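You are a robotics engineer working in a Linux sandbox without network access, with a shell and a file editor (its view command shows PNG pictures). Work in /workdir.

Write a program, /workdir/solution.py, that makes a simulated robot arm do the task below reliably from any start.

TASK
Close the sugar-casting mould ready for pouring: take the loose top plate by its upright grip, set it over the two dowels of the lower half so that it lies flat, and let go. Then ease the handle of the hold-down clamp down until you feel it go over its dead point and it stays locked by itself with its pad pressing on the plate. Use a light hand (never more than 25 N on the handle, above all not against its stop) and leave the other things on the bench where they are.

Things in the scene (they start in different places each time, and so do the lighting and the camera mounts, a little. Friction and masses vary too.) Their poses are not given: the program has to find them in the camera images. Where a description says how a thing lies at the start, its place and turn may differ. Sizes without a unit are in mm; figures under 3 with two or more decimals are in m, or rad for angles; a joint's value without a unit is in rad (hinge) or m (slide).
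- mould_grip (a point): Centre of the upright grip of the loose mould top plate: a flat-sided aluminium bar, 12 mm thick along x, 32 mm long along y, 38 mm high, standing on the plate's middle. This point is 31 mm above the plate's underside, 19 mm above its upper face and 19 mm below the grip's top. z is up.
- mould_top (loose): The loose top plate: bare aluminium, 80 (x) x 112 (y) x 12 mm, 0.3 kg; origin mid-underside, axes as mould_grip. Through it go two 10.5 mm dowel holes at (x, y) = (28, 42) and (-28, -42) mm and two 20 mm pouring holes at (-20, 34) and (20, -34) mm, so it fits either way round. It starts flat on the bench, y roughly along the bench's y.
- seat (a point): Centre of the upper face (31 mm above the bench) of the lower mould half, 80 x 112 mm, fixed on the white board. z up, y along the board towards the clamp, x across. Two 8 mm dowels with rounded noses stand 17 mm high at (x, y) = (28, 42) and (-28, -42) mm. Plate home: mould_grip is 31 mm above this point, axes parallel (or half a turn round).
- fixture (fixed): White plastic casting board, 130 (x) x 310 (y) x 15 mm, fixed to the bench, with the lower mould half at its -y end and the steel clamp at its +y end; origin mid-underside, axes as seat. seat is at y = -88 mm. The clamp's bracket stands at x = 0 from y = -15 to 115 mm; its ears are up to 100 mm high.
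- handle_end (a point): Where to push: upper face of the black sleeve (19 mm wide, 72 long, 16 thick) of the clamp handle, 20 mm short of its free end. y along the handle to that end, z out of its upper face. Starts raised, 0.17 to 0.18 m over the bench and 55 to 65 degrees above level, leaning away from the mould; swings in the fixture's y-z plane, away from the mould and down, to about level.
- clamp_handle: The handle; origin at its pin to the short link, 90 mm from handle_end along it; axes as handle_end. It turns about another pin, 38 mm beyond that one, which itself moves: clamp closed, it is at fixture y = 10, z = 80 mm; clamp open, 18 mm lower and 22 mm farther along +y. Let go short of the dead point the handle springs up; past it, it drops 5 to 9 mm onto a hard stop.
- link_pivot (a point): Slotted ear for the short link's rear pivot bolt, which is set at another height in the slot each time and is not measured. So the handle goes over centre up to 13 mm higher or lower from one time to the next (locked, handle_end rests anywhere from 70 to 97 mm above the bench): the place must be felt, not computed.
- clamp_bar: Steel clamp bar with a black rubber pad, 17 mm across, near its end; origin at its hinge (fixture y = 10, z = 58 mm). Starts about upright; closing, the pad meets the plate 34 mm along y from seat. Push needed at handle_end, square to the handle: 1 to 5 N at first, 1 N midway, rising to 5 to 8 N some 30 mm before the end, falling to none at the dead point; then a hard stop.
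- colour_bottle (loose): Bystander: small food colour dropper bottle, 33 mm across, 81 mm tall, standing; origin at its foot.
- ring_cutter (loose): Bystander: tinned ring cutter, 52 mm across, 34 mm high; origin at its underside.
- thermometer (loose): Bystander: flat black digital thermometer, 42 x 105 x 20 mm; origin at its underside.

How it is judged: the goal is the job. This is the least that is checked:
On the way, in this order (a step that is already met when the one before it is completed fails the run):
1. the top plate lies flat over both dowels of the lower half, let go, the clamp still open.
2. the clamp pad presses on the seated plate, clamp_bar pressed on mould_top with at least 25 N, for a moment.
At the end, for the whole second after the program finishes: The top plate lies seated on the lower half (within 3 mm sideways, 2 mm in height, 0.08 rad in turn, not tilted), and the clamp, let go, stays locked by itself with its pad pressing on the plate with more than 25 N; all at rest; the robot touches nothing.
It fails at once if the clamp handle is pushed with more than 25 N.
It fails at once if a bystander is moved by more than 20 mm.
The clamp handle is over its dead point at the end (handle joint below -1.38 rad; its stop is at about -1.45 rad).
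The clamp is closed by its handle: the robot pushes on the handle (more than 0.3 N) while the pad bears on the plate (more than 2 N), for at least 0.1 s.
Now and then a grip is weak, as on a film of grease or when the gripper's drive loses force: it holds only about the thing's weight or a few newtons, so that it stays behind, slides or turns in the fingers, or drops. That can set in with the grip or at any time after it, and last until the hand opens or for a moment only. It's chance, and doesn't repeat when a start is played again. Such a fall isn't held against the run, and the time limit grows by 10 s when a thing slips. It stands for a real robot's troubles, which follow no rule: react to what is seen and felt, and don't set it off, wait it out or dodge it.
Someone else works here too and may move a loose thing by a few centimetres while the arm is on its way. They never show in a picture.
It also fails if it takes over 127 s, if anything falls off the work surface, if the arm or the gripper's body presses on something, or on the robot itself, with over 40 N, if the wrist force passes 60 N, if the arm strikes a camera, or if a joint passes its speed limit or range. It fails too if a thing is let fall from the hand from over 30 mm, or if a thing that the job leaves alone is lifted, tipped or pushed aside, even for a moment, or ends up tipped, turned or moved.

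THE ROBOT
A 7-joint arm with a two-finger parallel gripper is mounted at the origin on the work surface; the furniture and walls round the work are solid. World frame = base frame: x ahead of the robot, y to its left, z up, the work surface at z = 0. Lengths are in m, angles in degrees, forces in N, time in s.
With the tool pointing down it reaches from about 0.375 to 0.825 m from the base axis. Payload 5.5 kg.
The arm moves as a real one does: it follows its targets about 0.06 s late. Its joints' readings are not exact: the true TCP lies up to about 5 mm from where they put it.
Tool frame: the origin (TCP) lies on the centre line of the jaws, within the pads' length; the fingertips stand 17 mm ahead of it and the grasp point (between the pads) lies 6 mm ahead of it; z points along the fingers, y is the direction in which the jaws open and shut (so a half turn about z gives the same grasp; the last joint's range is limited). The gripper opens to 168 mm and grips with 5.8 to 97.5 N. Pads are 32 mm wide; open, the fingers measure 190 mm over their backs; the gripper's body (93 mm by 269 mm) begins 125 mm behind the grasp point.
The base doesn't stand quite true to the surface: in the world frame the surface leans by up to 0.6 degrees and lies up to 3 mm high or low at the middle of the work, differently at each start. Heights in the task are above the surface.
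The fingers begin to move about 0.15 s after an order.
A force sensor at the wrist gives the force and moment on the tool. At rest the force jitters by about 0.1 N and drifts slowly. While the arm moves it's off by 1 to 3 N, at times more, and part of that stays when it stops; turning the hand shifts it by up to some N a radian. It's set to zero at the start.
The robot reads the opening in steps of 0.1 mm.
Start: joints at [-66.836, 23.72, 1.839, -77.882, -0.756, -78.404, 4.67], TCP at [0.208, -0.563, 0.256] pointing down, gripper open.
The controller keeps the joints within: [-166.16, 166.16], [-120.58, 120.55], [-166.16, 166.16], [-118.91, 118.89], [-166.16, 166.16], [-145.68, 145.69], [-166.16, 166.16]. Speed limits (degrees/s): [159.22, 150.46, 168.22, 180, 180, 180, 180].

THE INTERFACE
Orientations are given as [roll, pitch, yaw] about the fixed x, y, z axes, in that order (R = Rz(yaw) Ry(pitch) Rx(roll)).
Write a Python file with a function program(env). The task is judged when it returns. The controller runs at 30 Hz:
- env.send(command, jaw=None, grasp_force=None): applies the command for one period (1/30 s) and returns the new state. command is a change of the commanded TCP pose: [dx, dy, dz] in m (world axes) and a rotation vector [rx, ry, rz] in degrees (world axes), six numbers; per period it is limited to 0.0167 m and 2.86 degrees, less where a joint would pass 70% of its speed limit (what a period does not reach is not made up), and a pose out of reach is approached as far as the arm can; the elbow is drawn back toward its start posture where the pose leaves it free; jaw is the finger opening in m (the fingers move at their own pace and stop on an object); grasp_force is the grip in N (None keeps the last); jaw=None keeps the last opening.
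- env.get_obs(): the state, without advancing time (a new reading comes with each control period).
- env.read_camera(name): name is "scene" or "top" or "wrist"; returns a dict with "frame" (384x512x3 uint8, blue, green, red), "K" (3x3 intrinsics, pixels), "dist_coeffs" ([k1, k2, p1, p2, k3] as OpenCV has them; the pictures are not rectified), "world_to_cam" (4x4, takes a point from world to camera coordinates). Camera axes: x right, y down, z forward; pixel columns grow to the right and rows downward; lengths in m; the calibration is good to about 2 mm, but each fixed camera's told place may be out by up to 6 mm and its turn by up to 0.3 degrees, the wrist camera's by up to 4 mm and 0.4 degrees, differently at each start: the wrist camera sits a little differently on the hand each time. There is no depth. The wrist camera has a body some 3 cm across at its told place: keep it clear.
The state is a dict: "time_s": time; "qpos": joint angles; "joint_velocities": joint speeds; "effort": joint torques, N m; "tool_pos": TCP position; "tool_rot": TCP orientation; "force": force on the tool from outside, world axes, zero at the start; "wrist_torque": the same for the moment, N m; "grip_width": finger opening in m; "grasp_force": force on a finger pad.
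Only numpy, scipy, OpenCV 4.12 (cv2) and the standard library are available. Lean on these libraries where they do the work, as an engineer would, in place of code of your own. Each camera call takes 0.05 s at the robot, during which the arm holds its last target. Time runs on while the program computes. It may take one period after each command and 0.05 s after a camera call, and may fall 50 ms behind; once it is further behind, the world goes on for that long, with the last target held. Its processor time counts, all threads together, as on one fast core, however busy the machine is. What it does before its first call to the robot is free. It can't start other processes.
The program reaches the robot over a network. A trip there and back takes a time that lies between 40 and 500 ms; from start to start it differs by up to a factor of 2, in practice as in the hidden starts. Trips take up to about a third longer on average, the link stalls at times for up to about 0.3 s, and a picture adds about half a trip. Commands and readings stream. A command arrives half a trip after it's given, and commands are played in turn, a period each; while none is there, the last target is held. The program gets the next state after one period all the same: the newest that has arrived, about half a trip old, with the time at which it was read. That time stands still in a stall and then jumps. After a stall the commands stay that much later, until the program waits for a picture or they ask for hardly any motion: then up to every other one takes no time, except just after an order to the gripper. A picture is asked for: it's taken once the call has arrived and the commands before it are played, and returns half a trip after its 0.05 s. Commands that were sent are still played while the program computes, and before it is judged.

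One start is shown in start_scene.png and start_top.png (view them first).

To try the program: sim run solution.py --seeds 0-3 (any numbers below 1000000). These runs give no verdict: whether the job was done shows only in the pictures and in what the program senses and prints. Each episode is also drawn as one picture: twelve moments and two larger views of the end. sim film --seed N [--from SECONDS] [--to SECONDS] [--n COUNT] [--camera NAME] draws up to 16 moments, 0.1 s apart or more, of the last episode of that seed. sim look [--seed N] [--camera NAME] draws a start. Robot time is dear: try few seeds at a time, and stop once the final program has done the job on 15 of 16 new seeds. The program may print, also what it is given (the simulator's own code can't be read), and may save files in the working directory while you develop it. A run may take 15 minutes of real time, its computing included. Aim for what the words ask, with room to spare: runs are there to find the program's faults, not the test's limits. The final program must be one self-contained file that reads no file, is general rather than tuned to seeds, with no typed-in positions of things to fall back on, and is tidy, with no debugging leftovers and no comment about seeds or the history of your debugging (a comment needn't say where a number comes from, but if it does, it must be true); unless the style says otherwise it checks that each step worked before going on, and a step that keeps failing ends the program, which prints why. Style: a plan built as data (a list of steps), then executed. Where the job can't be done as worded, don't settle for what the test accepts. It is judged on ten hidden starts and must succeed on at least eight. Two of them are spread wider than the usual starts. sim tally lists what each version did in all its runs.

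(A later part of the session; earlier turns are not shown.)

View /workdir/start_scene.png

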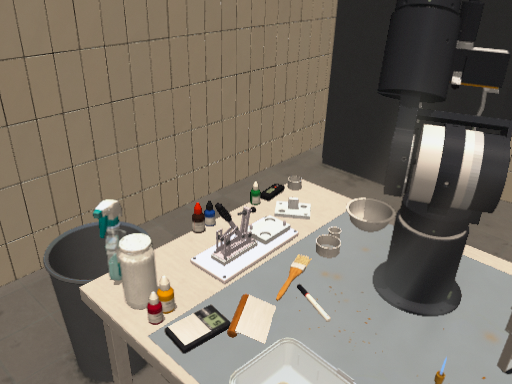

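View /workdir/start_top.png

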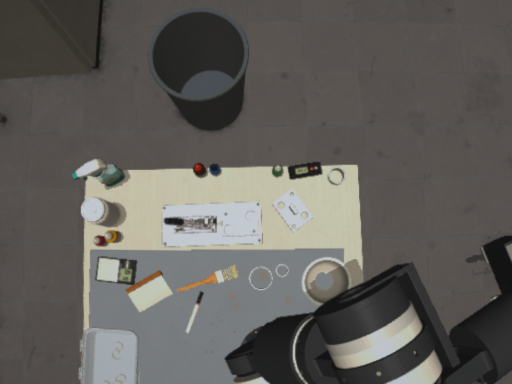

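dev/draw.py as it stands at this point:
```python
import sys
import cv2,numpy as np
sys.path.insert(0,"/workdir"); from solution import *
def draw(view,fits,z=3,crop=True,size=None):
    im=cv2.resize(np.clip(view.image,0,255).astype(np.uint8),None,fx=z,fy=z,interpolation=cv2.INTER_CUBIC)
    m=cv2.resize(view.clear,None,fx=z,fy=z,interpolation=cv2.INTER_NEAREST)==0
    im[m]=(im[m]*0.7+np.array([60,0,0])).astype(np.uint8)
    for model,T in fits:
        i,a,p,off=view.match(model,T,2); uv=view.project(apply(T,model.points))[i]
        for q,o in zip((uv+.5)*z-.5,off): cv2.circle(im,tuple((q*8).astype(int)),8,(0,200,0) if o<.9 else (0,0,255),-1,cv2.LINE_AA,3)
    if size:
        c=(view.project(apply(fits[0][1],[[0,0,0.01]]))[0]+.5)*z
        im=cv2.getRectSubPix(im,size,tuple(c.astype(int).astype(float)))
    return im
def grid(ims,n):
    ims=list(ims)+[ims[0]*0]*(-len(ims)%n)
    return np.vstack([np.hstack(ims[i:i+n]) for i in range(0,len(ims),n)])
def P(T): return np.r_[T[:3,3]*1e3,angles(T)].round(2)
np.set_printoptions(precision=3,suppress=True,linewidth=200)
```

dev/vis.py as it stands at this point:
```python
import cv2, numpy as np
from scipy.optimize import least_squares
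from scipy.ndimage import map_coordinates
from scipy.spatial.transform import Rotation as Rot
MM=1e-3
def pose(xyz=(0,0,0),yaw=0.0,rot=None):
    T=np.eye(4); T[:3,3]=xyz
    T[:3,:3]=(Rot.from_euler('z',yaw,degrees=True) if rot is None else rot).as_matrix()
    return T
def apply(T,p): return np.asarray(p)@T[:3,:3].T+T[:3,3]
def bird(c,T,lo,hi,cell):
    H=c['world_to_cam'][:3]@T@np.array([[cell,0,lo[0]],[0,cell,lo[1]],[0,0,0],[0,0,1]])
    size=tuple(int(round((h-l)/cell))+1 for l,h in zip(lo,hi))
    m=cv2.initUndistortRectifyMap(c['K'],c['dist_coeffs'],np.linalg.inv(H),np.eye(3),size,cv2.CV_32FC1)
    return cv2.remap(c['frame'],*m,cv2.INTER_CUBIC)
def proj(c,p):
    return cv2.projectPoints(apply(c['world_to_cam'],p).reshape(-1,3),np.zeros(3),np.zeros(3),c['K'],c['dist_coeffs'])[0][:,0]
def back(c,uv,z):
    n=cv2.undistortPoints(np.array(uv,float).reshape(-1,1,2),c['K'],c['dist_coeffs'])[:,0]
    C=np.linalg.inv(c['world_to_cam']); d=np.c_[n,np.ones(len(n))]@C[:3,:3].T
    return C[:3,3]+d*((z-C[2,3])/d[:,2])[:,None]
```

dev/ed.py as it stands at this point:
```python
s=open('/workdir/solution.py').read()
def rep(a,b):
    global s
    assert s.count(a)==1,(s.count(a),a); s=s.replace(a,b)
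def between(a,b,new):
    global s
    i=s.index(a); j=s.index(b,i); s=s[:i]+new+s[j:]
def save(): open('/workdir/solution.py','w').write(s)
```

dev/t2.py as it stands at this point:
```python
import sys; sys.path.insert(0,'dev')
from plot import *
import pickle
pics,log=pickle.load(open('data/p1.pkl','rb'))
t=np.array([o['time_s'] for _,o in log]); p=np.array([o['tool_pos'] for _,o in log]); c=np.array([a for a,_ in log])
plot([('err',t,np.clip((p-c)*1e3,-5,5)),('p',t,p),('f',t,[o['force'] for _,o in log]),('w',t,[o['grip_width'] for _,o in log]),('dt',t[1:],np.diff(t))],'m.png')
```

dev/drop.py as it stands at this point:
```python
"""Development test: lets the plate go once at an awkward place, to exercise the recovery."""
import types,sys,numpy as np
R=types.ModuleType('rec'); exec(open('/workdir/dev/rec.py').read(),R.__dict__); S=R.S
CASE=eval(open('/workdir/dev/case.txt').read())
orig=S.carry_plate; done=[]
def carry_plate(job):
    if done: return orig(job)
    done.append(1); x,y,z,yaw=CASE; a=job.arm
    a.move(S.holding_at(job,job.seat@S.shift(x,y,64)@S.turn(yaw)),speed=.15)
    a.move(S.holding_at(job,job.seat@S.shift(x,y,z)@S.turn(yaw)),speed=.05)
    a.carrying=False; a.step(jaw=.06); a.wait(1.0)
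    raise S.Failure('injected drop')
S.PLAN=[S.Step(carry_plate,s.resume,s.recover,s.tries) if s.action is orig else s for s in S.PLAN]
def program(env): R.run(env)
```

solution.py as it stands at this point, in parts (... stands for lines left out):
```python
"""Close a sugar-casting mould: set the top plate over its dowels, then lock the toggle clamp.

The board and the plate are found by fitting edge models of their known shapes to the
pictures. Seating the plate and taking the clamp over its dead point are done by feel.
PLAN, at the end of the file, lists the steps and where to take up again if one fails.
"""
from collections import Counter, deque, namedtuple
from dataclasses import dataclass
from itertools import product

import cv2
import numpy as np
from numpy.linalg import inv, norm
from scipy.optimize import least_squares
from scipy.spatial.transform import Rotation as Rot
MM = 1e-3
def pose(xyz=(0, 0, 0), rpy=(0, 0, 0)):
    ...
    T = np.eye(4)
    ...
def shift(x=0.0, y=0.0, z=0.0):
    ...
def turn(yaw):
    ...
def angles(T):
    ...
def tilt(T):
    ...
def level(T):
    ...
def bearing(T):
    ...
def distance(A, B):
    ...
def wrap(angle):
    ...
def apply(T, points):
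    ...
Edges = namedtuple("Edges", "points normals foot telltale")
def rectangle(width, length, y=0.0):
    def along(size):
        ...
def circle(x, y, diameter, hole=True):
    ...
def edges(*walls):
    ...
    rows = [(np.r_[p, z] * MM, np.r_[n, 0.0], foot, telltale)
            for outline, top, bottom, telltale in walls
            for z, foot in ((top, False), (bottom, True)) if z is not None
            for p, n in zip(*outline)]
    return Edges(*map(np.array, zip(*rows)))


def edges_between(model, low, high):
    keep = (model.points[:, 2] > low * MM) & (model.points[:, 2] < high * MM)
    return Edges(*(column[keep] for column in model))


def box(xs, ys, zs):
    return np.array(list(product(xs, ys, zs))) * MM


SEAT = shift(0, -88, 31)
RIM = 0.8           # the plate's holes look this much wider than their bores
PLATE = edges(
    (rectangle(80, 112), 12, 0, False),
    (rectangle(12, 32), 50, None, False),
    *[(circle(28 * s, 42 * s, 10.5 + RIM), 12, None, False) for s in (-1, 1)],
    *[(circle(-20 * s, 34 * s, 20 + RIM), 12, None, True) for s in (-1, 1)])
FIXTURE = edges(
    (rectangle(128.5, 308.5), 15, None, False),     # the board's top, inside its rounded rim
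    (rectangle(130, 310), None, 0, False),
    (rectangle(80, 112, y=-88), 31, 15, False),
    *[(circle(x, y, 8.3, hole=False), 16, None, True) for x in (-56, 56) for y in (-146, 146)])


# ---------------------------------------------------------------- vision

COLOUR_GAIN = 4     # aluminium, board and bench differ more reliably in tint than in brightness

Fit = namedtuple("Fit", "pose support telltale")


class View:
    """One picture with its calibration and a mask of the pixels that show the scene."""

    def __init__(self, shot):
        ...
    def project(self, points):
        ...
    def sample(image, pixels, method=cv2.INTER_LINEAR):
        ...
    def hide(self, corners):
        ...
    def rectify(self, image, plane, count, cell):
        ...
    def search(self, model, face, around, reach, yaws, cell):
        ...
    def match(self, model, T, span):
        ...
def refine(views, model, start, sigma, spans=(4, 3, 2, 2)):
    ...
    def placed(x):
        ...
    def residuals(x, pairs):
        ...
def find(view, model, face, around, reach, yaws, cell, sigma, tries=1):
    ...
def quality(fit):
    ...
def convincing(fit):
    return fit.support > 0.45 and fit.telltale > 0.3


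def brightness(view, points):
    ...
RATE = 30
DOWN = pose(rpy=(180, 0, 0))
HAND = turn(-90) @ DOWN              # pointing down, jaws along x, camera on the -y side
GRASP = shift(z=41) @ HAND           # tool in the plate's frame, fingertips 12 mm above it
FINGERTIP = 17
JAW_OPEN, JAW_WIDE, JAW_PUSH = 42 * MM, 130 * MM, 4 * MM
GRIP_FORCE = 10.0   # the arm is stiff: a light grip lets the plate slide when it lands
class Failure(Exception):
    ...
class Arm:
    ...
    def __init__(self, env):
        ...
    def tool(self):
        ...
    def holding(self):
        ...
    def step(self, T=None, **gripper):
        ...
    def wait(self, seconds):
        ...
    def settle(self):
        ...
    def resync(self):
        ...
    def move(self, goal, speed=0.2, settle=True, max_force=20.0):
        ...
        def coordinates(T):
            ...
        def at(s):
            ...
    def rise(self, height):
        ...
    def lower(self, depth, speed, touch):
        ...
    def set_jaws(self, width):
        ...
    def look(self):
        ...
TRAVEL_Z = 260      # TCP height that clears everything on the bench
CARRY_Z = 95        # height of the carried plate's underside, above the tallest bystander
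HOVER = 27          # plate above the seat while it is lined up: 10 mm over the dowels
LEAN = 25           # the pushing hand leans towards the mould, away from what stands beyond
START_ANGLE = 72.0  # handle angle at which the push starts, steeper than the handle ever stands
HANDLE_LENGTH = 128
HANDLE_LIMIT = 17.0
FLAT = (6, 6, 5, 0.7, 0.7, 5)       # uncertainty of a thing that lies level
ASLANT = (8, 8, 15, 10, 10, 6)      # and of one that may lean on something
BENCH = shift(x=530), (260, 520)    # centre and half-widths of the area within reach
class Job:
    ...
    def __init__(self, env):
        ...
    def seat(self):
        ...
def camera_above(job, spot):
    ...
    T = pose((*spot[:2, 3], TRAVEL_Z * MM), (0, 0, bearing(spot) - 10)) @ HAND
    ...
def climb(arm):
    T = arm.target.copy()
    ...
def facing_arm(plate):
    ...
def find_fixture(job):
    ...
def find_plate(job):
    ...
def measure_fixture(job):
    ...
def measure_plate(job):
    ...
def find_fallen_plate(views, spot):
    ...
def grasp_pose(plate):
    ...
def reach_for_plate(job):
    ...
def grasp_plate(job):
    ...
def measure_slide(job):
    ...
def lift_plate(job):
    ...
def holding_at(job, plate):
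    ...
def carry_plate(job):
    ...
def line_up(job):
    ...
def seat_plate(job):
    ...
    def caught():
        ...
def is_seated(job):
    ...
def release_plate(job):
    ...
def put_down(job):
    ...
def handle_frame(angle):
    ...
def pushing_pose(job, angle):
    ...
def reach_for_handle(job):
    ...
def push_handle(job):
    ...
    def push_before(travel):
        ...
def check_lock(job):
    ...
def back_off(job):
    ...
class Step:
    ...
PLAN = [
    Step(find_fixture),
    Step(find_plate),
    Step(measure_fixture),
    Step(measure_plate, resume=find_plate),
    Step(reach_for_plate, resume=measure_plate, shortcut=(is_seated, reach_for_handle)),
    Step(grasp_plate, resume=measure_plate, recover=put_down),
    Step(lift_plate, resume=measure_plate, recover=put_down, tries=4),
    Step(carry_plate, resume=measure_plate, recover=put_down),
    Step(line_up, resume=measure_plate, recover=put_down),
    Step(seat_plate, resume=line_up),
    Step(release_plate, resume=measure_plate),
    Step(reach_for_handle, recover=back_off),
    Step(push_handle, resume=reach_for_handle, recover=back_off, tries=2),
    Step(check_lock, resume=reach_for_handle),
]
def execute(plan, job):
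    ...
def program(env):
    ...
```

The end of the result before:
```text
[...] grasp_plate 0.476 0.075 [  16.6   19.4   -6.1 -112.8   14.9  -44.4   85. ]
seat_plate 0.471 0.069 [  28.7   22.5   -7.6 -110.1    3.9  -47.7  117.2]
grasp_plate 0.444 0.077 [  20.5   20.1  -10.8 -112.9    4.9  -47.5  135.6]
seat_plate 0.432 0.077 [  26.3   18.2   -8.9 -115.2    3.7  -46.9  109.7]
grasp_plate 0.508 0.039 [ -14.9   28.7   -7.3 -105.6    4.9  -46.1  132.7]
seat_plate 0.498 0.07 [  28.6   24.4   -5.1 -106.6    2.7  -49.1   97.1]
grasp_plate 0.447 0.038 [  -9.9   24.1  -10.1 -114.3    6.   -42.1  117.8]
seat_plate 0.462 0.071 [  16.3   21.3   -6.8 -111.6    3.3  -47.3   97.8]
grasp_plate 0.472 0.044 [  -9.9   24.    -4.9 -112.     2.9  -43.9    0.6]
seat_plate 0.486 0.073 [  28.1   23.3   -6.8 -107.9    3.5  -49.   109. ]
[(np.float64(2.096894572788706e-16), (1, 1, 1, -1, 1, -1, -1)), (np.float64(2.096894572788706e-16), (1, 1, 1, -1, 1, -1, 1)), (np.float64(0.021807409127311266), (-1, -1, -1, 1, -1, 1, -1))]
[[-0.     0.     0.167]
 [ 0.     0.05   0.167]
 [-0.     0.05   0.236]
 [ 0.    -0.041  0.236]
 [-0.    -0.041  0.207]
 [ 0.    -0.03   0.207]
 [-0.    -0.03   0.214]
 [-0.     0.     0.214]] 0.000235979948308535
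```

```bash
cd /workdir; cat > dev/reach.py <<'E'
import types,sys,numpy as np
S=types.ModuleType('sol'); sys.modules['sol']=S; exec(open('/workdir/solution.py').read(),S.__dict__)
def program(env):
    np.set_printoptions(precision=1,suppress=True)
    a=S.Arm(env); a.step(jaw=.004)
    def go(T,tag):
        a.move(T,settle=False); a.wait(.7); print(tag,(a.tool-T)[:3,3]*1e3,a.state['qpos'])
    go(S.shift(470,-30,240)@S.HAND,'')
    go(S.shift(430,-30,65)@S.HAND,'down')
    for r in(395,380,365,350): go(S.shift(r,-30,65)@S.HAND,r)
    a.target=a.tool; go(S.shift(470,-30,240)@S.HAND,'')
    job=types.SimpleNamespace()
    for x in (440,410,390,370):
        job.fixture=S.turn(-30)@S.shift(x,200)@S.turn(-25)
        T=S.pushing_pose(job,72); w=S.apply(T,[0,0,-.428]); go(T,(x,round(np.hypot(*w[:2]),3)))
E
sim run dev/reach.py --seeds 0
```

```text
seed 0: ran (21.5 s)
  peaks (forces smoothed over 0.04 s; joint_speed as a share of its limit): {'wrist_N': 2.18, 'joint_speed': 0.67}
  printed:
     [ 0.2 -0.8  0.6] [  -5.6    7.7    8.1 -101.2   -1.3  -71.2   92.9]
    down [-0.7 -0.4  0.7] [   5.2   17.9   -4.2 -117.2    1.7  -44.9   90. ]
    395 [ 0.3 -0.3  0.3] [  17.3   18.7  -18.  -118.4    8.1  -44.    84.4]
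    380 [-0.1 -0.4  0.5] [  24.1   20.   -25.7 -118.6   12.3  -43.9   80.8]
    365 [ 0.1 -0.6  0. ] [  31.    22.1  -33.8 -118.7   17.3  -44.1   76.5]
    350 [-0.  -0.2  0.5] [  37.8   24.9  -42.2 -118.7   23.6  -44.8   71.1]
     [-0.7  0.1  0.1] [ 27.3  19.3 -32.6 -91.9  10.8 -72.1  82.8]
    (440, np.float64(0.388)) [ 0.1  0.  -0. ] [  -0.8    8.7  -14.1 -112.    29.4  -46.5  -67.5]
    (410, np.float64(0.358)) [-1.   0.  -0.7] [   2.4    5.4  -15.4 -115.8   28.3  -45.2  -65.4]
    (390, np.float64(0.339)) [-0.1 -0.2  0.2] [   7.     3.6  -18.4 -117.6   27.6  -44.4  -63.6]
    (370, np.float64(0.319)) [ 0.2 -0.8 -0.1] [  17.6    3.2  -27.1 -118.4   27.4  -43.6  -61.7]
seed 0 drawn, picture: /workdir/pics/film_15_0.png
1 run
```

```bash
cd /workdir; cat > dev/t16.py <<'E'
import sys; sys.path.insert(0,'dev')
from draw import *
from vis import back
import pickle
pics,log=pickle.load(open('data/p1.pkl','rb'))
def tri(*obs):
    A=np.zeros((3,3));b=np.zeros(3)
    for c,uv in obs:
        C=inv(c['world_to_cam'])[:3,3]; d=back(c,[uv],0)[0]-C; d/=norm(d); M=np.eye(3)-np.outer(d,d); A+=M;b+=M@C
    return np.linalg.solve(A,b)
print('red',tri((pics[9],(267,118)),(pics[1],(188,210))),'blue',tri((pics[9],(305,117)),(pics[1],(199.5,208.5))),'green',tri((pics[9],(475,123)),(pics[1],(244.5,186))))
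E
python3 dev/t16.py; sed -n '/^# ---.* robot/,$p' solution.py
```

```text
red [0.578 0.211 0.094] blue [0.58  0.166 0.078] green [ 0.575 -0.035  0.073]
# ---------------------------------------------------------------- robot

RATE = 30
DOWN = pose(rpy=(180, 0, 0))
HAND = turn(-90) @ DOWN              # pointing down, jaws along x, camera on the -y side
GRASP = shift(z=41) @ HAND           # tool in the plate's frame, fingertips 12 mm above it
FINGERTIP = 17
JAW_OPEN, JAW_WIDE, JAW_PUSH = 42 * MM, 130 * MM, 4 * MM
GRIP_FORCE = 10.0   # the arm is stiff: a light grip lets the plate slide when it lands


class Failure(Exception):
    """A step did not work."""


class Arm:
    """Smooth and guarded motions on top of the incremental command interface."""

    def __init__(self, env):
        self.env = env
        self.state = env.get_obs()
        self.target = self.tool
        self.home = self.tool
        self.mount = inv(self.tool) @ inv(env.read_camera("wrist")["world_to_cam"])
        self.mount_fix = np.eye(4)
        self.carrying = False

    @property
    def tool(self):
        return pose(self.state["tool_pos"], self.state["tool_rot"])

    @property
    def holding(self):
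        return 9 * MM < self.state["grip_width"] < 16 * MM

    def step(self, T=None, **gripper):
        """Command the pose for one period; say whether a new reading came."""
        T = self.target if T is None else T
        spin = Rot.from_matrix(T[:3, :3] @ self.target[:3, :3].T).as_rotvec(degrees=True)
        before = self.state["time_s"]
        self.state = self.env.send(np.r_[T[:3, 3] - self.target[:3, 3], spin], **gripper)
        self.target = T
        if self.carrying and not self.holding:
            self.carrying = False
            raise Failure("the plate slipped out of the fingers")
        return self.state["time_s"] > before

    def wait(self, seconds):
        """Hold still; returns the mean force meanwhile."""
        forces = []
        while len(forces) < seconds * RATE:
            if self.step():
                forces.append(self.state["force"])
        return np.mean(forces, axis=0)

    def settle(self):
        """Wait until the arm has caught up with its target and is at rest."""
        recent = deque(maxlen=5)
        for _ in range(2 * RATE):
            if self.step():
                recent.append(self.tool)
            if (len(recent) == recent.maxlen and distance(recent[0], recent[-1]) < 0.4 * MM
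                    and distance(self.tool, self.target) < 2 * MM):
                return
        if self.resync() > 6 * MM:
            raise Failure("the arm did not reach its target")

    def resync(self):
        """At rest: if the controller has cut commands short, go on from where the arm is.
        Returns how far off the target was."""
        off = distance(self.tool, self.target)
        if off > 1.2 * MM:
            self.target = self.tool
        return off

    def move(self, goal, speed=0.2, settle=True, max_force=20.0):
        """Straight minimum-jerk move at a mean `speed`. The hand turns the way that keeps
        the last joint in range; an unexpected force from below stops and backs off the move."""
        def coordinates(T):
            roll, pitch, yaw = angles(T @ DOWN)
            return np.r_[T[:3, 3], roll, pitch, bearing(T) + wrap(yaw - bearing(T))]

        def at(s):
            x = start + change * s
            return pose(x[:3], x[3:]) @ DOWN

        start, rest = coordinates(self.target), self.state["force"][2]
        change = coordinates(goal) - start
        seconds = max(norm(change[:3]) / speed, norm(change[3:]) / 42, 0.5,
                      np.sqrt(norm(change[:3]) / 0.12))
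        t = np.linspace(0, 1, int(seconds * RATE) + 1)[1:]
        for s in t**3 * (10 - 15 * t + 6 * t**2):
            self.step(at(s))
            if self.state["force"][2] - rest > max_force:
                self.rise(15)
                raise Failure("the hand ran into something")
        if settle:
            self.settle()

    def rise(self, height):
        """Go straight up by `height` mm from where the tool is, at once."""
        goal = self.target.copy()
        goal[2, 3] = max(self.tool[2, 3], goal[2, 3]) + height * MM
        for T in np.linspace(self.target, goal, 9)[1:]:
            self.step(T)

    def lower(self, depth, speed, touch):
        """Go down at most `depth` mm at `speed` mm/s, giving way to sideways forces, until
        the force from below reaches `touch`."""
        rest, forces = self.wait(0.4), deque(maxlen=2)
        floor, fresh = self.target[2, 3] - depth * MM, True
        while self.target[2, 3] > floor:
            forces.append(self.state["force"] - rest)
            force = np.mean(forces, axis=0)
            if force[2] > touch:
                return
            give = np.clip(force[:2] - np.clip(force[:2], -2, 2), -4, 4)
            fresh = self.step(shift(*give / RATE, -speed / RATE) @ self.target if fresh else None)
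        self.wait(0.4)

    def set_jaws(self, width):
        """Order an opening and wait until the fingers have got there or are stopped."""
        self.step(jaw=width, grasp_force=GRIP_FORCE)
        widths = deque(maxlen=6)
        first = self.state["grip_width"]
        for _ in range(2 * RATE):
            if self.step():
                widths.append(self.state["grip_width"])
            moved = abs(self.state["grip_width"] - first) > MM or abs(width - first) < 2 * MM
            if moved and len(widths) == widths.maxlen and np.ptp(widths) < 0.3 * MM:
                return

    def look(self):
        """Wrist picture with the hand masked out, and the tool's pose when it was taken."""
        shot = self.env.read_camera("wrist")
        self.step()
        tool = inv(self.mount @ shot["world_to_cam"])
        view = View({**shot, "world_to_cam": inv(tool @ self.mount_fix @ self.mount)})
        half = self.state["grip_width"] / MM / 2
        for side in (-1, 1):
            tip = box((-18, 18), side * np.array([half - 4, half + 13]), (FINGERTIP + 2,))
            root = box((-18, 18), side * np.array([half - 4, half + 22]), (-50, -120))
            view.hide(apply(tool, np.r_[tip, root]))
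        view.hide(apply(tool, box((-47, 28), (-135, 135), (-120, -150))))
        return view, tool


# ---------------------------------------------------------------- the job

TRAVEL_Z = 260      # TCP height that clears everything on the bench
CARRY_Z = 95        # height of the carried plate's underside, above the tallest bystander
HOVER = 27          # plate above the seat while it is lined up: 10 mm over the dowels
LEAN = 25           # the pushing hand leans towards the mould, away from what stands beyond
START_ANGLE = 72.0  # handle angle at which the push starts, steeper than the handle ever stands
HANDLE_LENGTH = 128
HANDLE_LIMIT = 17.0
FLAT = (6, 6, 5, 0.7, 0.7, 5)       # uncertainty of a thing that lies level
ASLANT = (8, 8, 15, 10, 10, 6)      # and of one that may lean on something
BENCH = shift(x=530), (260, 520)    # centre and half-widths of the area within reach


class Job:
    """What is known so far. Poses are in the world; `held` is the plate's in the tool."""

    def __init__(self, env):
        self.arm = Arm(env)
        self.fixture = self.plate = self.held = self.picked_from = self.idle_force = None
        self.ruled_out = []
        self.slack_needed = 3.0

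    @property
    def seat(self):
        return self.fixture @ SEAT


def camera_above(job, spot):
    """Tool pose at travel height that has the wrist camera straight above the spot."""
    T = pose((*spot[:2, 3], TRAVEL_Z * MM), (0, 0, bearing(spot) - 10)) @ HAND
    T[:2, 3] -= (T[:3, :3] @ job.arm.mount[:3, 3])[:2]
    return T


def climb(arm):
    T = arm.target.copy()
    if T[2, 3] < (TRAVEL_Z - 20) * MM:
        T[2, 3] = (TRAVEL_Z - 20) * MM
        arm.move(T, settle=False, max_force=30)


def facing_arm(plate):
    """Of the plate's two equivalent poses, the one whose grasp suits the last joint."""
    return plate if abs(wrap(angles(plate)[2] - bearing(plate) - 35)) <= 90 else plate @ turn(180)


def find_fixture(job):
    """Find the board in the top picture; the clamp's end of it is the darker one."""
    view = View(job.arm.env.read_camera("top"))
    board = edges_between(FIXTURE, 14, 17)
    fit = find(view, board, 15, *BENCH, range(-90, 90, 2), 3, FLAT, tries=3)[0]
    if fit.support < 0.45:
        raise Failure("no casting board in the top picture")
    bracket = box(range(-16, 17, 4), range(40, 111, 5), (40,))
    job.fixture = min((level(fit.pose), level(fit.pose) @ turn(180)),
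                      key=lambda T: brightness(view, apply(T, bracket)))


def find_plate(job):
    """Find the loose plate from above, with the arm out of the picture."""
    arm = job.arm
    if distance(arm.target, arm.home) > 10 * MM:
        climb(arm)
        arm.move(arm.home, speed=0.25)
    view = View(arm.env.read_camera("top"))
    if job.picked_from is None:
        view.hide(apply(job.fixture, box((-60, 60), (-150, 150), (15,))))
    for T in job.ruled_out:
        view.hide(apply(T, box((-40, 40), (-56, 56), (12,))))
    fit = find(view, PLATE, 12, *BENCH, range(-90, 90, 4), 2.5, FLAT, tries=6)[0]
    job.plate = level(fit.pose)


def measure_fixture(job):
    arm = job.arm
    arm.step(jaw=JAW_WIDE)
    arm.move(camera_above(job, job.fixture @ shift(y=-30)), speed=0.25)
    view, _ = arm.look()
    fit = find(view, FIXTURE, 15, job.fixture, (25, 25), np.arange(-4, 4.1, 1), 1.5, FLAT)[0]
    if not convincing(fit):
        raise Failure("the wrist camera does not see the board")
    job.fixture = fit.pose


def measure_plate(job):
    """Look at the plate from above. Once it has been handled it may lie high or aslant."""
    arm = job.arm
    climb(arm)
    arm.step(jaw=JAW_WIDE)
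    arm.move(camera_above(job, job.plate))
    view, _ = arm.look()
    spot = pose((*job.plate[:2, 3], 0))
    if job.picked_from is None:
        fit = find(view, PLATE, 12, spot, (100, 100), range(-90, 90, 4), 2, FLAT, tries=2)[0]
    else:
        arm.move(arm.target @ shift(y=-100))
        fit = find_fallen_plate([view, arm.look()[0]], spot)
    if not convincing(fit):
        if job.picked_from is None:
            job.ruled_out.append(job.plate)
        raise Failure("the wrist camera does not see the plate")
    job.plate = facing_arm(fit.pose)


def find_fallen_plate(views, spot):
    """Search planes of several heights and slopes near the spot, and fit to both views."""
    planes = [shift(z=height) for height in (0, 31)]
    planes += [shift(z=height) @ turn(towards) @ pose(rpy=(slope, 0, 0)) @ turn(-towards)
               for slope, height in ((12, 12), (15, 42), (28, 25)) for towards in range(0, 360, 45)]
    found = [views[0].search(PLATE, 12 * MM, spot @ plane, (80 * MM, 80 * MM),
                             range(-90, 90, 5), 2.5 * MM)[0] for plane in planes]
    fits = [refine(views[:1], PLATE, T, ASLANT, (5, 3, 2))
            for _, T in sorted(found, key=lambda f: -f[0])[:8]]
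    return max((refine(views, PLATE, fit.pose, ASLANT, (6, 4, 3, 2, 2))
                for fit in sorted(fits, key=quality)[-4:]), key=quality)


def grasp_pose(plate):
    return (plate if tilt(plate) > 4 else level(plate)) @ GRASP


def reach_for_plate(job):
    """Bring the open fingers just over the grip, following the plate if it was moved."""
    arm = job.arm
    arm.step(jaw=JAW_OPEN)
    for _ in range(3):
        arm.move(grasp_pose(job.plate) @ shift(z=-48))
        view, _ = arm.look()
        fit = find(view, PLATE, 12, job.plate, (60, 60), range(-30, 31, 3), 1.5, FLAT)[0]
        if not convincing(fit):
            raise Failure("the plate is no longer where it was seen")
        moved, job.plate = distance(fit.pose, job.plate), fit.pose
        if moved < 8 * MM:
            return
    raise Failure("the plate does not stay put")


def grasp_plate(job):
    arm = job.arm
    goal = grasp_pose(job.plate)
    arm.move(goal @ shift(z=-35), settle=False)
    arm.move(goal, speed=0.025, max_force=6)
    arm.set_jaws(0.0)
    if not arm.holding:
        raise Failure("the fingers did not close on the grip")
    arm.carrying = True
    job.picked_from = arm.target
    job.held = inv(goal) @ job.plate
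    view, tool = arm.look()
    fit = find(view, PLATE, 12, tool @ job.held, (12, 12), (-2, 0, 2), 1, (6, 6, 6, 0.7, 0.7, 2))[0]
    if not convincing(fit):
        raise Failure("the plate is not seen in the fingers")
    job.held = inv(tool) @ fit.pose
    # The jaws centre the grip, so an offset seen along them is the camera's own.
    centring = pose((0, -job.held[1, 3], 0))
    arm.mount_fix, job.held = centring @ arm.mount_fix, centring @ job.held


def measure_slide(job):
    """See how far the plate has slid along the fingers; returns the picture and tool pose."""
    view, tool = job.arm.look()
    fit = max((refine([view], PLATE, tool @ job.held @ shift(z=-slid),
                      (0.05, 0.05, 10, 0.05, 0.05, 0.05), spans=(2, 2, 1.5))
               for slid in (0, -6, 6, 12, 18, 24)), key=lambda fit: fit.support)
    if not convincing(fit):
        raise Failure("the plate is not seen as it was taken")
    job.held = job.held @ pose((0, 0, (inv(tool @ job.held) @ fit.pose)[2, 3]))
    return view, tool


def lift_plate(job):
    """Lift a little and see that the plate came along, then up to carrying height."""
    arm, before = job.arm, job.held
    arm.move(shift(z=18) @ arm.target, speed=0.04)
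    measure_slide(job)
    if distance(job.held, before) > 5 * MM:
        raise Failure("the plate slides in the fingers")
    height = (arm.target @ job.held)[2, 3] / MM
    arm.move(shift(z=max(CARRY_Z - height, 0)) @ arm.target, settle=False)


def holding_at(job, plate):
    """Tool pose, pointing straight down, that puts the held plate at the given place."""
    return level(plate) @ inv(level(GRASP @ job.held)) @ GRASP


def carry_plate(job):
    """Carry the plate to just short of the seat, where it stays clear of the raised pad."""
    job.arm.move(holding_at(job, job.seat @ shift(y=-12, z=CARRY_Z - 40)), speed=0.15)
    measure_slide(job)


def line_up(job):
    """Hover over the dowels and correct until plate and board agree in one picture."""
    arm = job.arm
    if not arm.carrying:
        raise Failure("the hand is empty")
    goal = holding_at(job, job.seat @ shift(z=HOVER))
    for _ in range(4):
        arm.move(goal, speed=0.04, max_force=8)
        view, tool = measure_slide(job)
        view.hide(apply(tool @ job.held, box((-42, 42), (-58, 58), (0, 12))))
        fit = find(view, FIXTURE, 15, job.fixture, (10, 10), (0,), 1, (4, 4, 4, 0.2, 0.2, 0.3))[0]
        if not convincing(fit):
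            raise Failure("the board is not seen round the plate")
        job.fixture = fit.pose
        goal = holding_at(job, job.seat @ shift(z=HOVER))
        arm.wait(0.2)
        arm.resync()
        error = inv(arm.target) @ goal
        if norm(error[:2, 3]) < 0.8 * MM and abs(error[2, 3]) < 3 * MM:
            arm.move(goal, settle=False, max_force=8)
            return
    raise Failure("the plate will not line up with the dowels")


def seat_plate(job):
    """Lower the plate until it bears; that must be on the lower half, not on a dowel."""
    def caught():
        return (inv(job.seat) @ arm.tool @ job.held)[2, 3] > 8 * MM

    arm = job.arm
    arm.lower(HOVER + 6, speed=6, touch=4)
    if caught():
        measure_slide(job)
    if caught():
        arm.move(holding_at(job, job.seat @ shift(z=HOVER)), speed=0.03)
        raise Failure("the plate caught on a dowel")


def is_seated(job):
    error = inv(job.seat) @ job.plate
    return (norm(error[:2, 3]) < 3.5 * MM and abs(error[2, 3]) < 8 * MM and tilt(error) < 4
            and abs(wrap(2 * angles(error)[2])) / 2 < 4)


def release_plate(job):
    """Let go, back off, and see that the plate lies flat on the seat."""
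    arm = job.arm
    arm.carrying = False
    arm.set_jaws(JAW_OPEN)
    job.plate, job.held = job.seat, None
    arm.move(shift(z=55) @ arm.target, speed=0.08)
    view, _ = arm.look()
    fit = find(view, PLATE, 12, job.seat, (20, 20), range(-12, 13, 3), 1, FLAT)[0]
    cocked = max((refine([view], PLATE, fit.pose @ pose(rpy=(*lean, 0)), ASLANT, (6, 4, 3, 2, 2))
                  for lean in product((-7, 7), repeat=2)), key=quality)
    if quality(cocked) > quality(fit) + 0.15:
        fit = cocked
    job.plate = fit.pose
    if not (convincing(fit) and is_seated(job)):
        raise Failure("the plate does not lie flat on the seat")


def put_down(job):
    """Free the hand after a failure; a plate still held is first set down where it was taken."""
    arm = job.arm
    if arm.carrying:
        back = job.picked_from
        if distance(arm.target, back) > 40 * MM:
            high = max(arm.target[2, 3], GRASP[2, 3] + CARRY_Z * MM)
            arm.move(shift(z=(high - arm.target[2, 3]) / MM) @ arm.target, settle=False)
            arm.move(shift(z=(high - back[2, 3]) / MM) @ back, speed=0.15, settle=False)
            arm.move(shift(z=30) @ back)
        arm.lower((arm.target[2, 3] - back[2, 3]) / MM + 3, speed=8, touch=2.5)
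        arm.carrying = False
    if job.held is not None:
        job.plate, job.held = level(arm.tool @ job.held), None
    arm.set_jaws(JAW_OPEN)


def handle_frame(angle):
    """The handle at `angle` degrees above level, in the fixture: origin at its moving pin.
    That pin swings about the bar's hinge, mostly while the handle is steep."""
    swing = 80 * (max(angle, 0) / 60)**2
    return shift(0, 10, 58) @ pose(rpy=(-swing, 0, 0)) @ shift(z=22) @ pose(rpy=(swing + angle, 0, 0))


def pushing_pose(job, angle):
    """Tool pose with the fingertips' nearer edge on the sleeve at that handle angle. The
    hand is half a turn from its grasping pose, which keeps the last joint far from its limit."""
    along = np.interp(angle, (LEAN, 60), (136, 120))
    above = 8 + 16 * abs(np.sin(np.radians(angle - LEAN)))
    tip = (handle_frame(angle) @ shift(0, along, above))[:3, 3]
    return level(job.fixture) @ pose(tip, (LEAN, 0, 0)) @ turn(180) @ HAND @ shift(z=-FINGERTIP)


def reach_for_handle(job):
    arm = job.arm
    start = pushing_pose(job, START_ANGLE)
    climb(arm)
    arm.step(jaw=JAW_PUSH)
    arm.move(shift(z=45) @ start, settle=False)
    arm.move(start, speed=0.06, max_force=8)


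def push_handle(job):
    """Swing the handle down by feel. The push rises to a peak as the pad bears and fades
    towards the dead point. Past it the handle drops away and the force stays flat, which
    ends the push before the stop; so does the sharp rise of touching the stop."""
    def push_before(travel):
        """The push when the hand was `travel` mm higher."""
        return next((p for h, p in reversed(trace) if h >= trace[-1][0] + travel), trace[0][1])

    arm = job.arm
    job.idle_force, forces, trace = arm.wait(0.4), deque(maxlen=5), []
    angle, peak, fading, fresh = START_ANGLE, 0.0, False, True
    while angle > -16:
        forces.append(arm.state["force"] - job.idle_force)
        force = np.mean(forces, axis=0)
        push = force @ (job.fixture @ handle_frame(angle))[:3, 2]
        if angle < 28:
            trace.append((arm.tool[2, 3] / MM, push))
            peak = max(peak, push)
            fading = fading or (peak > 3 and push < 0.7 * peak)
            slack = fading and push < 0.35 * peak and push_before(job.slack_needed) - push < 0.4
            on_stop = angle < 12 and push - push_before(1) > (1.5 if fading else 3)
            if slack or on_stop:
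                return
        if norm(force) > HANDLE_LIMIT:
            raise Failure("the handle takes too much force")
        speed = 3.5 if fading else np.interp(angle, (8, 14, 22, 32, 48, 55), (5, 9, 9, 22, 22, 14))
        if fresh:
            angle -= np.degrees(speed / HANDLE_LENGTH) / RATE
        fresh = arm.step(pushing_pose(job, angle))
    raise Failure("no dead point was felt")


def check_lock(job):
    """Take the hand away: the handle must not follow it, and its black sleeve must be seen
    lying over the end of the white board."""
    arm = job.arm
    arm.rise(4)
    arm.move(shift(z=14) @ arm.target, speed=0.02)
    follows = (arm.wait(0.3) - job.idle_force)[2] > 2.5
    climb(arm)
    arm.move(level(job.fixture) @ shift(y=30, z=TRAVEL_Z) @ turn(180) @ HAND)
    view, _ = arm.look()
    sleeve = brightness(view, apply(job.fixture, box((-3, 0, 3), range(126, 147, 4), (85,))))
    beside = brightness(view, apply(job.fixture, box((-35, 35), range(120, 141, 4), (15,))))
    if follows or sleeve > 0.55 * beside:
        job.slack_needed += 4
        raise Failure("the handle sprang up again")


def back_off(job):
    job.arm.rise(10)
    climb(job.arm)


# ---------------------------------------------------------------- the plan

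@dataclass(frozen=True)
class Step:
    action: object
    resume: object = None       # action to take up again at after a failure; default: this one
    recover: object = None      # done first, to get into a state from which that is possible
    tries: int = 3
    shortcut: tuple = ()        # (test, action): jump there if the test holds afterwards


PLAN = [
    Step(find_fixture),
    Step(find_plate),
    Step(measure_fixture),
    Step(measure_plate, resume=find_plate),
    Step(reach_for_plate, resume=measure_plate, shortcut=(is_seated, reach_for_handle)),
    Step(grasp_plate, resume=measure_plate, recover=put_down),
    Step(lift_plate, resume=measure_plate, recover=put_down, tries=4),
    Step(carry_plate, resume=measure_plate, recover=put_down),
    Step(line_up, resume=measure_plate, recover=put_down),
    Step(seat_plate, resume=line_up),
    Step(release_plate, resume=measure_plate),
    Step(reach_for_handle, recover=back_off),
    Step(push_handle, resume=reach_for_handle, recover=back_off, tries=2),
    Step(check_lock, resume=reach_for_handle),
]


def execute(plan, job):
    """Run the steps in turn; returns whether all of them worked."""
    actions = [step.action for step in plan]
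    failures, index = Counter(), 0
    while index < len(plan):
        step = plan[index]
        try:
            step.action(job)
            skip = step.shortcut and step.shortcut[0](job)
            index = actions.index(step.shortcut[1]) if skip else index + 1
        except Failure as failure:
            failures[step] += 1
            print(f"{step.action.__name__} failed: {failure}")
            if step.recover:
                try:
                    step.recover(job)
                except Failure as trouble:
                    print(f"{step.recover.__name__} failed: {trouble}")
            if failures[step] >= step.tries:
                print(f"Giving up: {step.action.__name__} failed {step.tries} times.")
                return False
            index = actions.index(step.resume or step.action)
    return True


def program(env):
    cv2.setNumThreads(1)
    if execute(PLAN, Job(env)):
        print("The plate is seated and the clamp is locked.")
```

```bash
cd /workdir; python3 - <<'E'
import sys; sys.path.insert(0,'dev')
from ed import *
between("def edges_between","def box","")
between("FIXTURE = edges(","# ---------------------------------------------------------------- vision",'''BOARD_WALLS = [
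    (rectangle(128.5, 308.5), 15, None, False),     # the top, inside its rounded rim
    (rectangle(130, 310), None, 0, False),
    *[(circle(x, y, 8.3, hole=False), 16, None, True)       # the corner screws
      for x in (-56, 56) for y in (-146, 146)]]
BOARD = edges(*BOARD_WALLS)
FIXTURE = edges(*BOARD_WALLS, (rectangle(80, 112, y=-88), 31, 15, False))


''')
rep("    board = edges_between(FIXTURE, 14, 17)\n","")
rep("find(view, board, 15","find(view, BOARD, 15")
rep("return fit.support > 0.45 and fit.telltale > 0.3","return quality(fit) > 0.72 and fit.telltale > 0.3")
rep('''    if fit.support < 0.45:
        raise Failure("no casting''','''    if not convincing(fit):
        raise Failure("no casting''')
rep("        self.ruled_out = []\n","")
rep('''    for T in job.ruled_out:
        view.hide(apply(T, box((-40, 40), (-56, 56), (12,))))
''','')
rep('''tries=6)[0]
''','''tries=6)[0]
    if fit.support < 0.45:
        raise Failure("no plate in the top picture")
''')
rep('''        if job.picked_from is None:
            job.ruled_out.append(job.plate)
''','')
between("    def settle(self)","    def move(self",'''    def miss(self):
        """How far the tool is from its target, in mm; a degree counts as 2 mm."""
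        error = inv(self.target) @ self.tool
        return max(norm(error[:3, 3]) / MM, 2 * norm(angles(error)))

    def settle(self):
        """Wait until the arm has caught up with its target and is at rest."""
        recent = deque(maxlen=5)
        for _ in range(2 * RATE):
            if self.step():
                recent.append(self.tool)
            still = len(recent) == recent.maxlen and distance(recent[0], recent[-1]) < 0.4 * MM
            if still and self.miss() < 2:
                return
        missed = self.miss() > 6
        self.resync()
        if missed:
            raise Failure("the arm did not reach its target")

    def resync(self):
        """At rest: if the controller has cut commands short, go on from where the arm is."""
        if self.miss() > 1.2:
            self.target = self.tool

''')
between("    fit = max((refine([view], PLATE, tool @ job.held @ shift(z=-slid)","    if not convincing(fit):",'''    fit, *others = (refine([view], PLATE, tool @ job.held @ shift(z=-slid), SLIDING, (2, 2, 1.5))
                    for slid in (0, -6, 6, 12, 18, 24))
    best = max(others, key=lambda other: other.support)
    if best.support > fit.support + 0.08:
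        fit = best
''')
between("FLAT = (","BENCH = ",'''
# How far a fit may stray from its start (see refine) for a thing that ...
FLAT = (6, 6, 5, 0.7, 0.7, 5)                   # lies level
ASLANT = (8, 8, 15, 10, 10, 6)                  # may lean on something
SLIDING = (0.05, 0.05, 10, 0.05, 0.05, 0.05)    # can only slide along the fingers

''')
rep("arm.lower(HOVER + 6, speed=6, touch=4)","arm.lower(HOVER + 2, speed=6, touch=4)")
rep("/ MM + 3, speed=8","/ MM + 1, speed=8")
between("            slack = fading","        if norm(force) > HANDLE_LIMIT",'''            faded = fading and push_before(1) < 0.35 * peak
            slack = faded and push_before(job.slack_needed) - push < 0.4
            on_stop = push - push_before(1) > (1.5 if faded else 3)
            if angle < 14 and (slack or on_stop):
                felt = "the stop" if on_stop else "the handle drop away"
                print(f"Felt {felt}; the greatest force on the handle was {greatest:.1f} N.")
                return
''')
rep("        if norm(force) > HANDLE_LIMIT:","        if greatest > HANDLE_LIMIT:")
rep("        if angle < 28:","        greatest = max(greatest, norm(force))\n        if angle < 28:")
rep("angle, peak, fading, fresh = START_ANGLE, 0.0, False, True","angle, peak, greatest, fading, fresh = START_ANGLE, 0.0, 0.0, False, True")
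rep('''HANDLE_LENGTH = 128
HANDLE_LIMIT = 17.0''','''HANDLE_LENGTH = 128 # from its moving pin to where it is pushed
HANDLE_LIMIT = 17.0 # force at which the push is given up''')
between("TRAVEL_Z = 260","\n# How far a fit",'''TRAVEL_Z = 260          # TCP height that clears everything on the bench
CARRY_Z = 95            # height of the carried plate's underside, above the tallest bystander
HOVER = 27              # plate above the seat while it is lined up: 10 mm over the dowels
LEAN = 25               # the pushing hand leans towards the mould, away from what stands beyond
START_ANGLE = 72.0      # handle angle at which the push starts, steeper than it ever stands
HANDLE_LENGTH = 128     # from the handle's moving pin to where it is pushed
HANDLE_LIMIT = 17.0     # force at which the push is given up
''')
rep('''PLAN, at the end of the file, lists the steps and where to take up again if one fails.
''','''PLAN, at the end of the file, lists the steps and where to take up again if one fails.

Poses are 4x4 matrices in m. Plain lengths are in mm, angles in degrees and forces in N.
''')
rep("        self.slack_needed = 3.0\n","        self.slack_needed = 3.0     # travel without resistance that shows the dead point is past\n")
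rep('''Fit = namedtuple(''','''# A fitted pose, and the shares of all visible points and of the telltale ones that lie on edges.
Fit = namedtuple(''')
between("def execute(","def program",'''def attempt(action, job):
    """Do one action; returns whether it worked, and says why if not."""
    try:
        action(job)
    except Failure as failure:
        print(f"{action.__name__} failed: {failure}.")
        return False
    return True


def execute(plan, job):
    """Run the steps in turn; returns whether the end of the plan was reached."""
    actions = [step.action for step in plan]
    failures, index = Counter(), 0
    while index < len(plan):
        step = plan[index]
        if attempt(step.action, job):
            skip = step.shortcut and step.shortcut[0](job)
            index = actions.index(step.shortcut[1]) if skip else index + 1
            continue
        failures[step] += 1
        if step.recover and not any(attempt(step.recover, job) for _ in range(2)):
            print(f"Giving up: could not recover after {step.action.__name__}.")
            return False
        if failures[step] >= step.tries:
            print(f"Giving up: {step.action.__name__} failed {step.tries} times.")
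            return False
        index = actions.index(step.resume or step.action)
    return True


''')
rep('''def measure_fixture(job):
''','''def measure_fixture(job):
    """Look at the whole board from above with the wrist camera."""
''')
rep('''def grasp_plate(job):
''','''def grasp_plate(job):
    """Close on the grip and measure how the plate sits in the fingers."""
''')
rep('''def reach_for_handle(job):
''','''def reach_for_handle(job):
    """Bring the nearly shut fingers down between the raised bar and the handle."""
''')
save()
E
cat > dev/spring.py <<'E'
"""Development test: ends the first push short of the dead point, and drops the plate into its seat."""
import types,sys,numpy as np
R=types.ModuleType('rec'); exec(open('/workdir/dev/rec.py').read(),R.__dict__); S=R.S
orig=S.push_handle; done=[]
def push_handle(job):
    if done: return orig(job)
    done.append(1); a=job.arm; job.idle_force=a.wait(.4); ang=72.; peak=0; F=[]
    while ang>-10:
        ang-=np.degrees((20 if ang>25 else 7)/128)/30; a.step(S.pushing_pose(job,ang)); F.append(a.state['force'][2]-job.idle_force[2]); f=np.mean(F[-4:])
        if ang<25: peak=max(peak,f)
        if peak>3 and f<.7*peak: return
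o2=S.seat_plate; d2=[]
def seat_plate(job):
    if d2: return o2(job)
    d2.append(1); job.arm.step(jaw=.03); job.arm.wait(1.5)
M={orig:push_handle,o2:seat_plate}
S.PLAN=[S.Step(M.get(s.action,s.action),s.resume,s.recover,s.tries,s.shortcut) for s in S.PLAN]
def program(env): R.run(env)
E
sim run dev/spring.py --seeds 7 | tee out.txt; T=$(grep -oP 'tag \K.*' out.txt); python3 dev/show.py $T | cut -c1-60 | head -22; python3 dev/summ.py $T
```

View /workdir/m2.png

```text
seed 7: ran (95.3 s, 4.42 s of it while the program computed)
  peaks (forces smoothed over 0.04 s; joint_speed as a share of its limit): {'wrist_N': 8.27, 'joint_speed': 0.58}
  printed:
    lift_plate failed: the plate slides in the fingers.
    seat_plate failed: the plate slipped out of the fingers.
    line_up failed: the hand is empty.
    check_lock failed: the handle sprang up again.
    Felt the handle drop away; the greatest force on the handle was 8.0 N.
    The plate is seated and the clamp is locked.
    tag 76963
seed 7 drawn, picture: /workdir/pics/film_16_7.png
1 run
find_fixture     True     0.0   0.0 F [479.   272.3   -4.96 
find_plate       True     0.0   0.0 F [479.   272.3   -4.96 
measure_fixture  True     0.0   6.5 F [475.09 275.52  -0.14 
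measure_plate    True     6.5   8.9 F [475.09 275.52  -0.14 
reach_for_plate  True     8.9  11.3 F [475.09 275.52  -0.14 
grasp_plate      True    11.3  14.9 F [475.09 275.52  -0.14 
lift_plate       False   14.9  16.4 F [475.09 275.52  -0.14 
put_down         True    16.4  20.6 F [475.09 275.52  -0.14 
measure_plate    True    20.6  25.9 F [475.09 275.52  -0.14 
reach_for_plate  True    25.9  29.7 F [475.09 275.52  -0.14 
grasp_plate      True    29.7  33.2 F [475.09 275.52  -0.14 
lift_plate       True    33.2  35.5 F [475.09 275.52  -0.14 
carry_plate      True    35.5  37.9 F [475.09 275.52  -0.14 
line_up          True    37.9  40.4 F [475.55 274.91   0.84 
seat_plate       False   40.4  40.9 F [475.55 274.91   0.84 
line_up          False   40.9  40.9 F [475.55 274.91   0.84 
put_down         True    40.9  41.3 F [475.55 274.91   0.84 
measure_plate    True    41.3  46.6 F [475.55 274.91   0.84 
reach_for_plate  True    46.6  50.4 F [475.55 274.91   0.84 
reach_for_handle True    50.4  56.8 F [475.55 274.91   0.84 
push_handle      True    56.8  67.9 F [475.55 274.91   0.84 
check_lock       False   67.9  72.3 F [475.55 274.91   0.84 
76963 ffF0.94/1.00 fpP0.97/1.00 mfF0.76/1.00 mpP0.97/1.00 rfpP0.90/0.95 gpP0.90/0.71 lpP0.88/0.75 mpP0.99/1.00 rfpP0.93/0.97 gpP0.92/0.79 lpP0.92/0.88 cpP0.90/0.96 luP0.93/1.00 luF0.98/1.00 mpP0.58/0.74 rfpP0.73/0.86
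   gap [ 0.96  0.27 27.59 -0.67 -0.02  0.  ] held [ 0.    0.02 -1.93  0.38 -0.19  0.28]   br [ 81. 176.  18. 228.  25. 228.] q [ -67.   -9.  -12. -115.  -12.  -80.  -75.] [ 37.  25.  32. -75.  28. -41. 138.]
   handle max 8.4 zmin 115.4 past 0.8N 0.8
```

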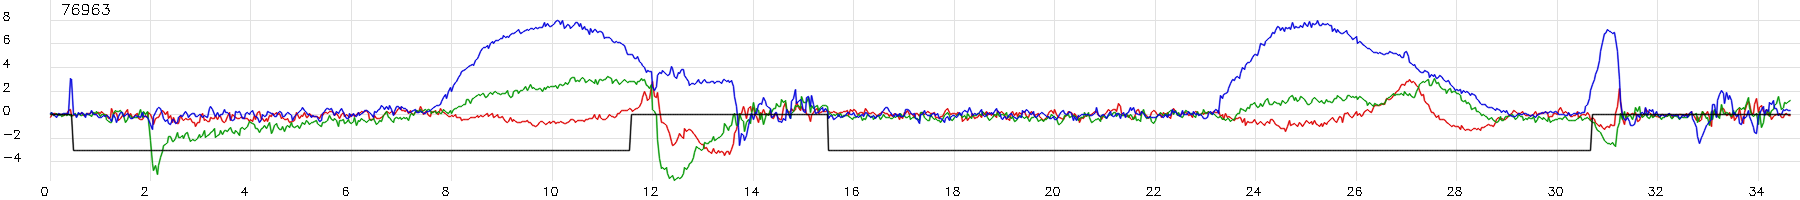

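```bash
cd /workdir; python3 dev/show.py 76963 | grep -E "^(lift|7 )" | cut -c1-260; python3 - <<'E'
import sys; sys.path.insert(0,'dev')
from ed import *
between("def check_lock","def back_off",'''def check_lock(job):
    """Take the hand away: the handle must not follow it, and from off to one side its black
    sleeve must be seen at the height where it rests when locked."""
    arm = job.arm
    arm.rise(4)
    arm.move(shift(z=10) @ arm.target, speed=0.02)
    follows = (arm.wait(0.3) - job.idle_force)[2] > 1.2
    climb(arm)
    outward = np.sign(job.fixture[:2, 0] @ job.fixture[:2, 3])
    arm.move(level(job.fixture) @ shift(140 * outward, 30, TRAVEL_Z) @ turn(180) @ HAND)
    view, _ = arm.look()
    sleeve = brightness(view, apply(job.fixture, box((-3, 0, 3), range(126, 147, 4), (78,))))
    board = brightness(view, apply(job.fixture, box((35 * outward,), range(120, 141, 4), (15,))))
    if follows or sleeve > 0.55 * board:
        job.slack_needed += 4
        raise Failure("the handle sprang up again")


''')
save()
E
python3 - <<'E'
s=open('/workdir/dev/spring.py').read()
s=s.replace("M={orig:push_handle,o2:seat_plate}","M={orig:push_handle}")
open('/workdir/dev/spring.py','w').write(s)
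E
sim run dev/spring.py --seeds 29 | tee out.txt; T=$(grep -oP 'tag \K.*' out.txt); python3 dev/summ.py $T; python3 - <<E
import pickle,cv2,numpy as np
D=pickle.load(open('/workdir/data/$T.pkl','rb'))
cv2.imwrite('/workdir/m.png',np.hstack([cv2.resize(p[2]['frame'][:280],None,fx=1.7,fy=1.7) for p in D['pics'] if p[0]=='check_lock']))
E
```

View /workdir/m.png

View /workdir/m2.png

```text
lift_plate       False   14.9  16.4 F [475.09 275.52  -0.14   1.13  -0.27  -9.52] P [445.29  -7.7    2.17   0.48  -0.27 -44.73] H [  0.07   0.21 -21.46   0.25  -0.2    0.3 ] 
lift_plate       True    33.2  35.5 F [475.09 275.52  -0.14   1.13  -0.27  -9.52] P [445.45  -7.8    1.61   0.54  -0.13 -44.51] H [ 0.    0.01 -1.53  0.38 -0.19  0.28] 
7 lift_plate P [446.33  -7.63   0.21   0.33  -0.28 -44.43] [(0.86, 0.75), (0.04, 0.04), (0.87, 0.75), (0.88, 0.75), (0.88, 0.75), (0.88, 0.75)]
seed 29: ran (91.57 s, 1.66 s of it while the program computed)
  peaks (forces smoothed over 0.04 s; joint_speed as a share of its limit): {'wrist_N': 21.59, 'joint_speed': 0.62}
  printed:
    check_lock failed: the handle sprang up again.
    Felt the handle drop away; the greatest force on the handle was 9.0 N.
    The plate is seated and the clamp is locked.
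    tag 14565
seed 29 drawn, picture: /workdir/pics/film_17_29.png
1 run
14565 ffF0.98/0.94 fpP0.89/1.00 mfF0.90/0.97 mpP0.99/1.00 rfpP0.96/1.00 gpP0.90/0.67 lpP0.96/0.88 cpP0.85/0.96 luP0.97/0.96 luF0.99/1.00 luP0.90/0.88 luF0.99/1.00 rpP0.90/0.83
   gap [ 0.15 -0.26  2.33 -0.58  0.59  0.  ] held [-0.01  0.18 -1.29 -0.55  0.5   0.47] seen [ 0.81  0.59  0.77 -0.2  -0.07 -0.13]
   br [116. 196. 200. 255.  34. 254.] q [ -67.   -7.  -19. -118.   -9.  -79.  -95.] [ 32.  26.  26. -75.  34. -42. 116.]
   handle max 8.5 zmin 91.3 past 0.8N 9.1
```

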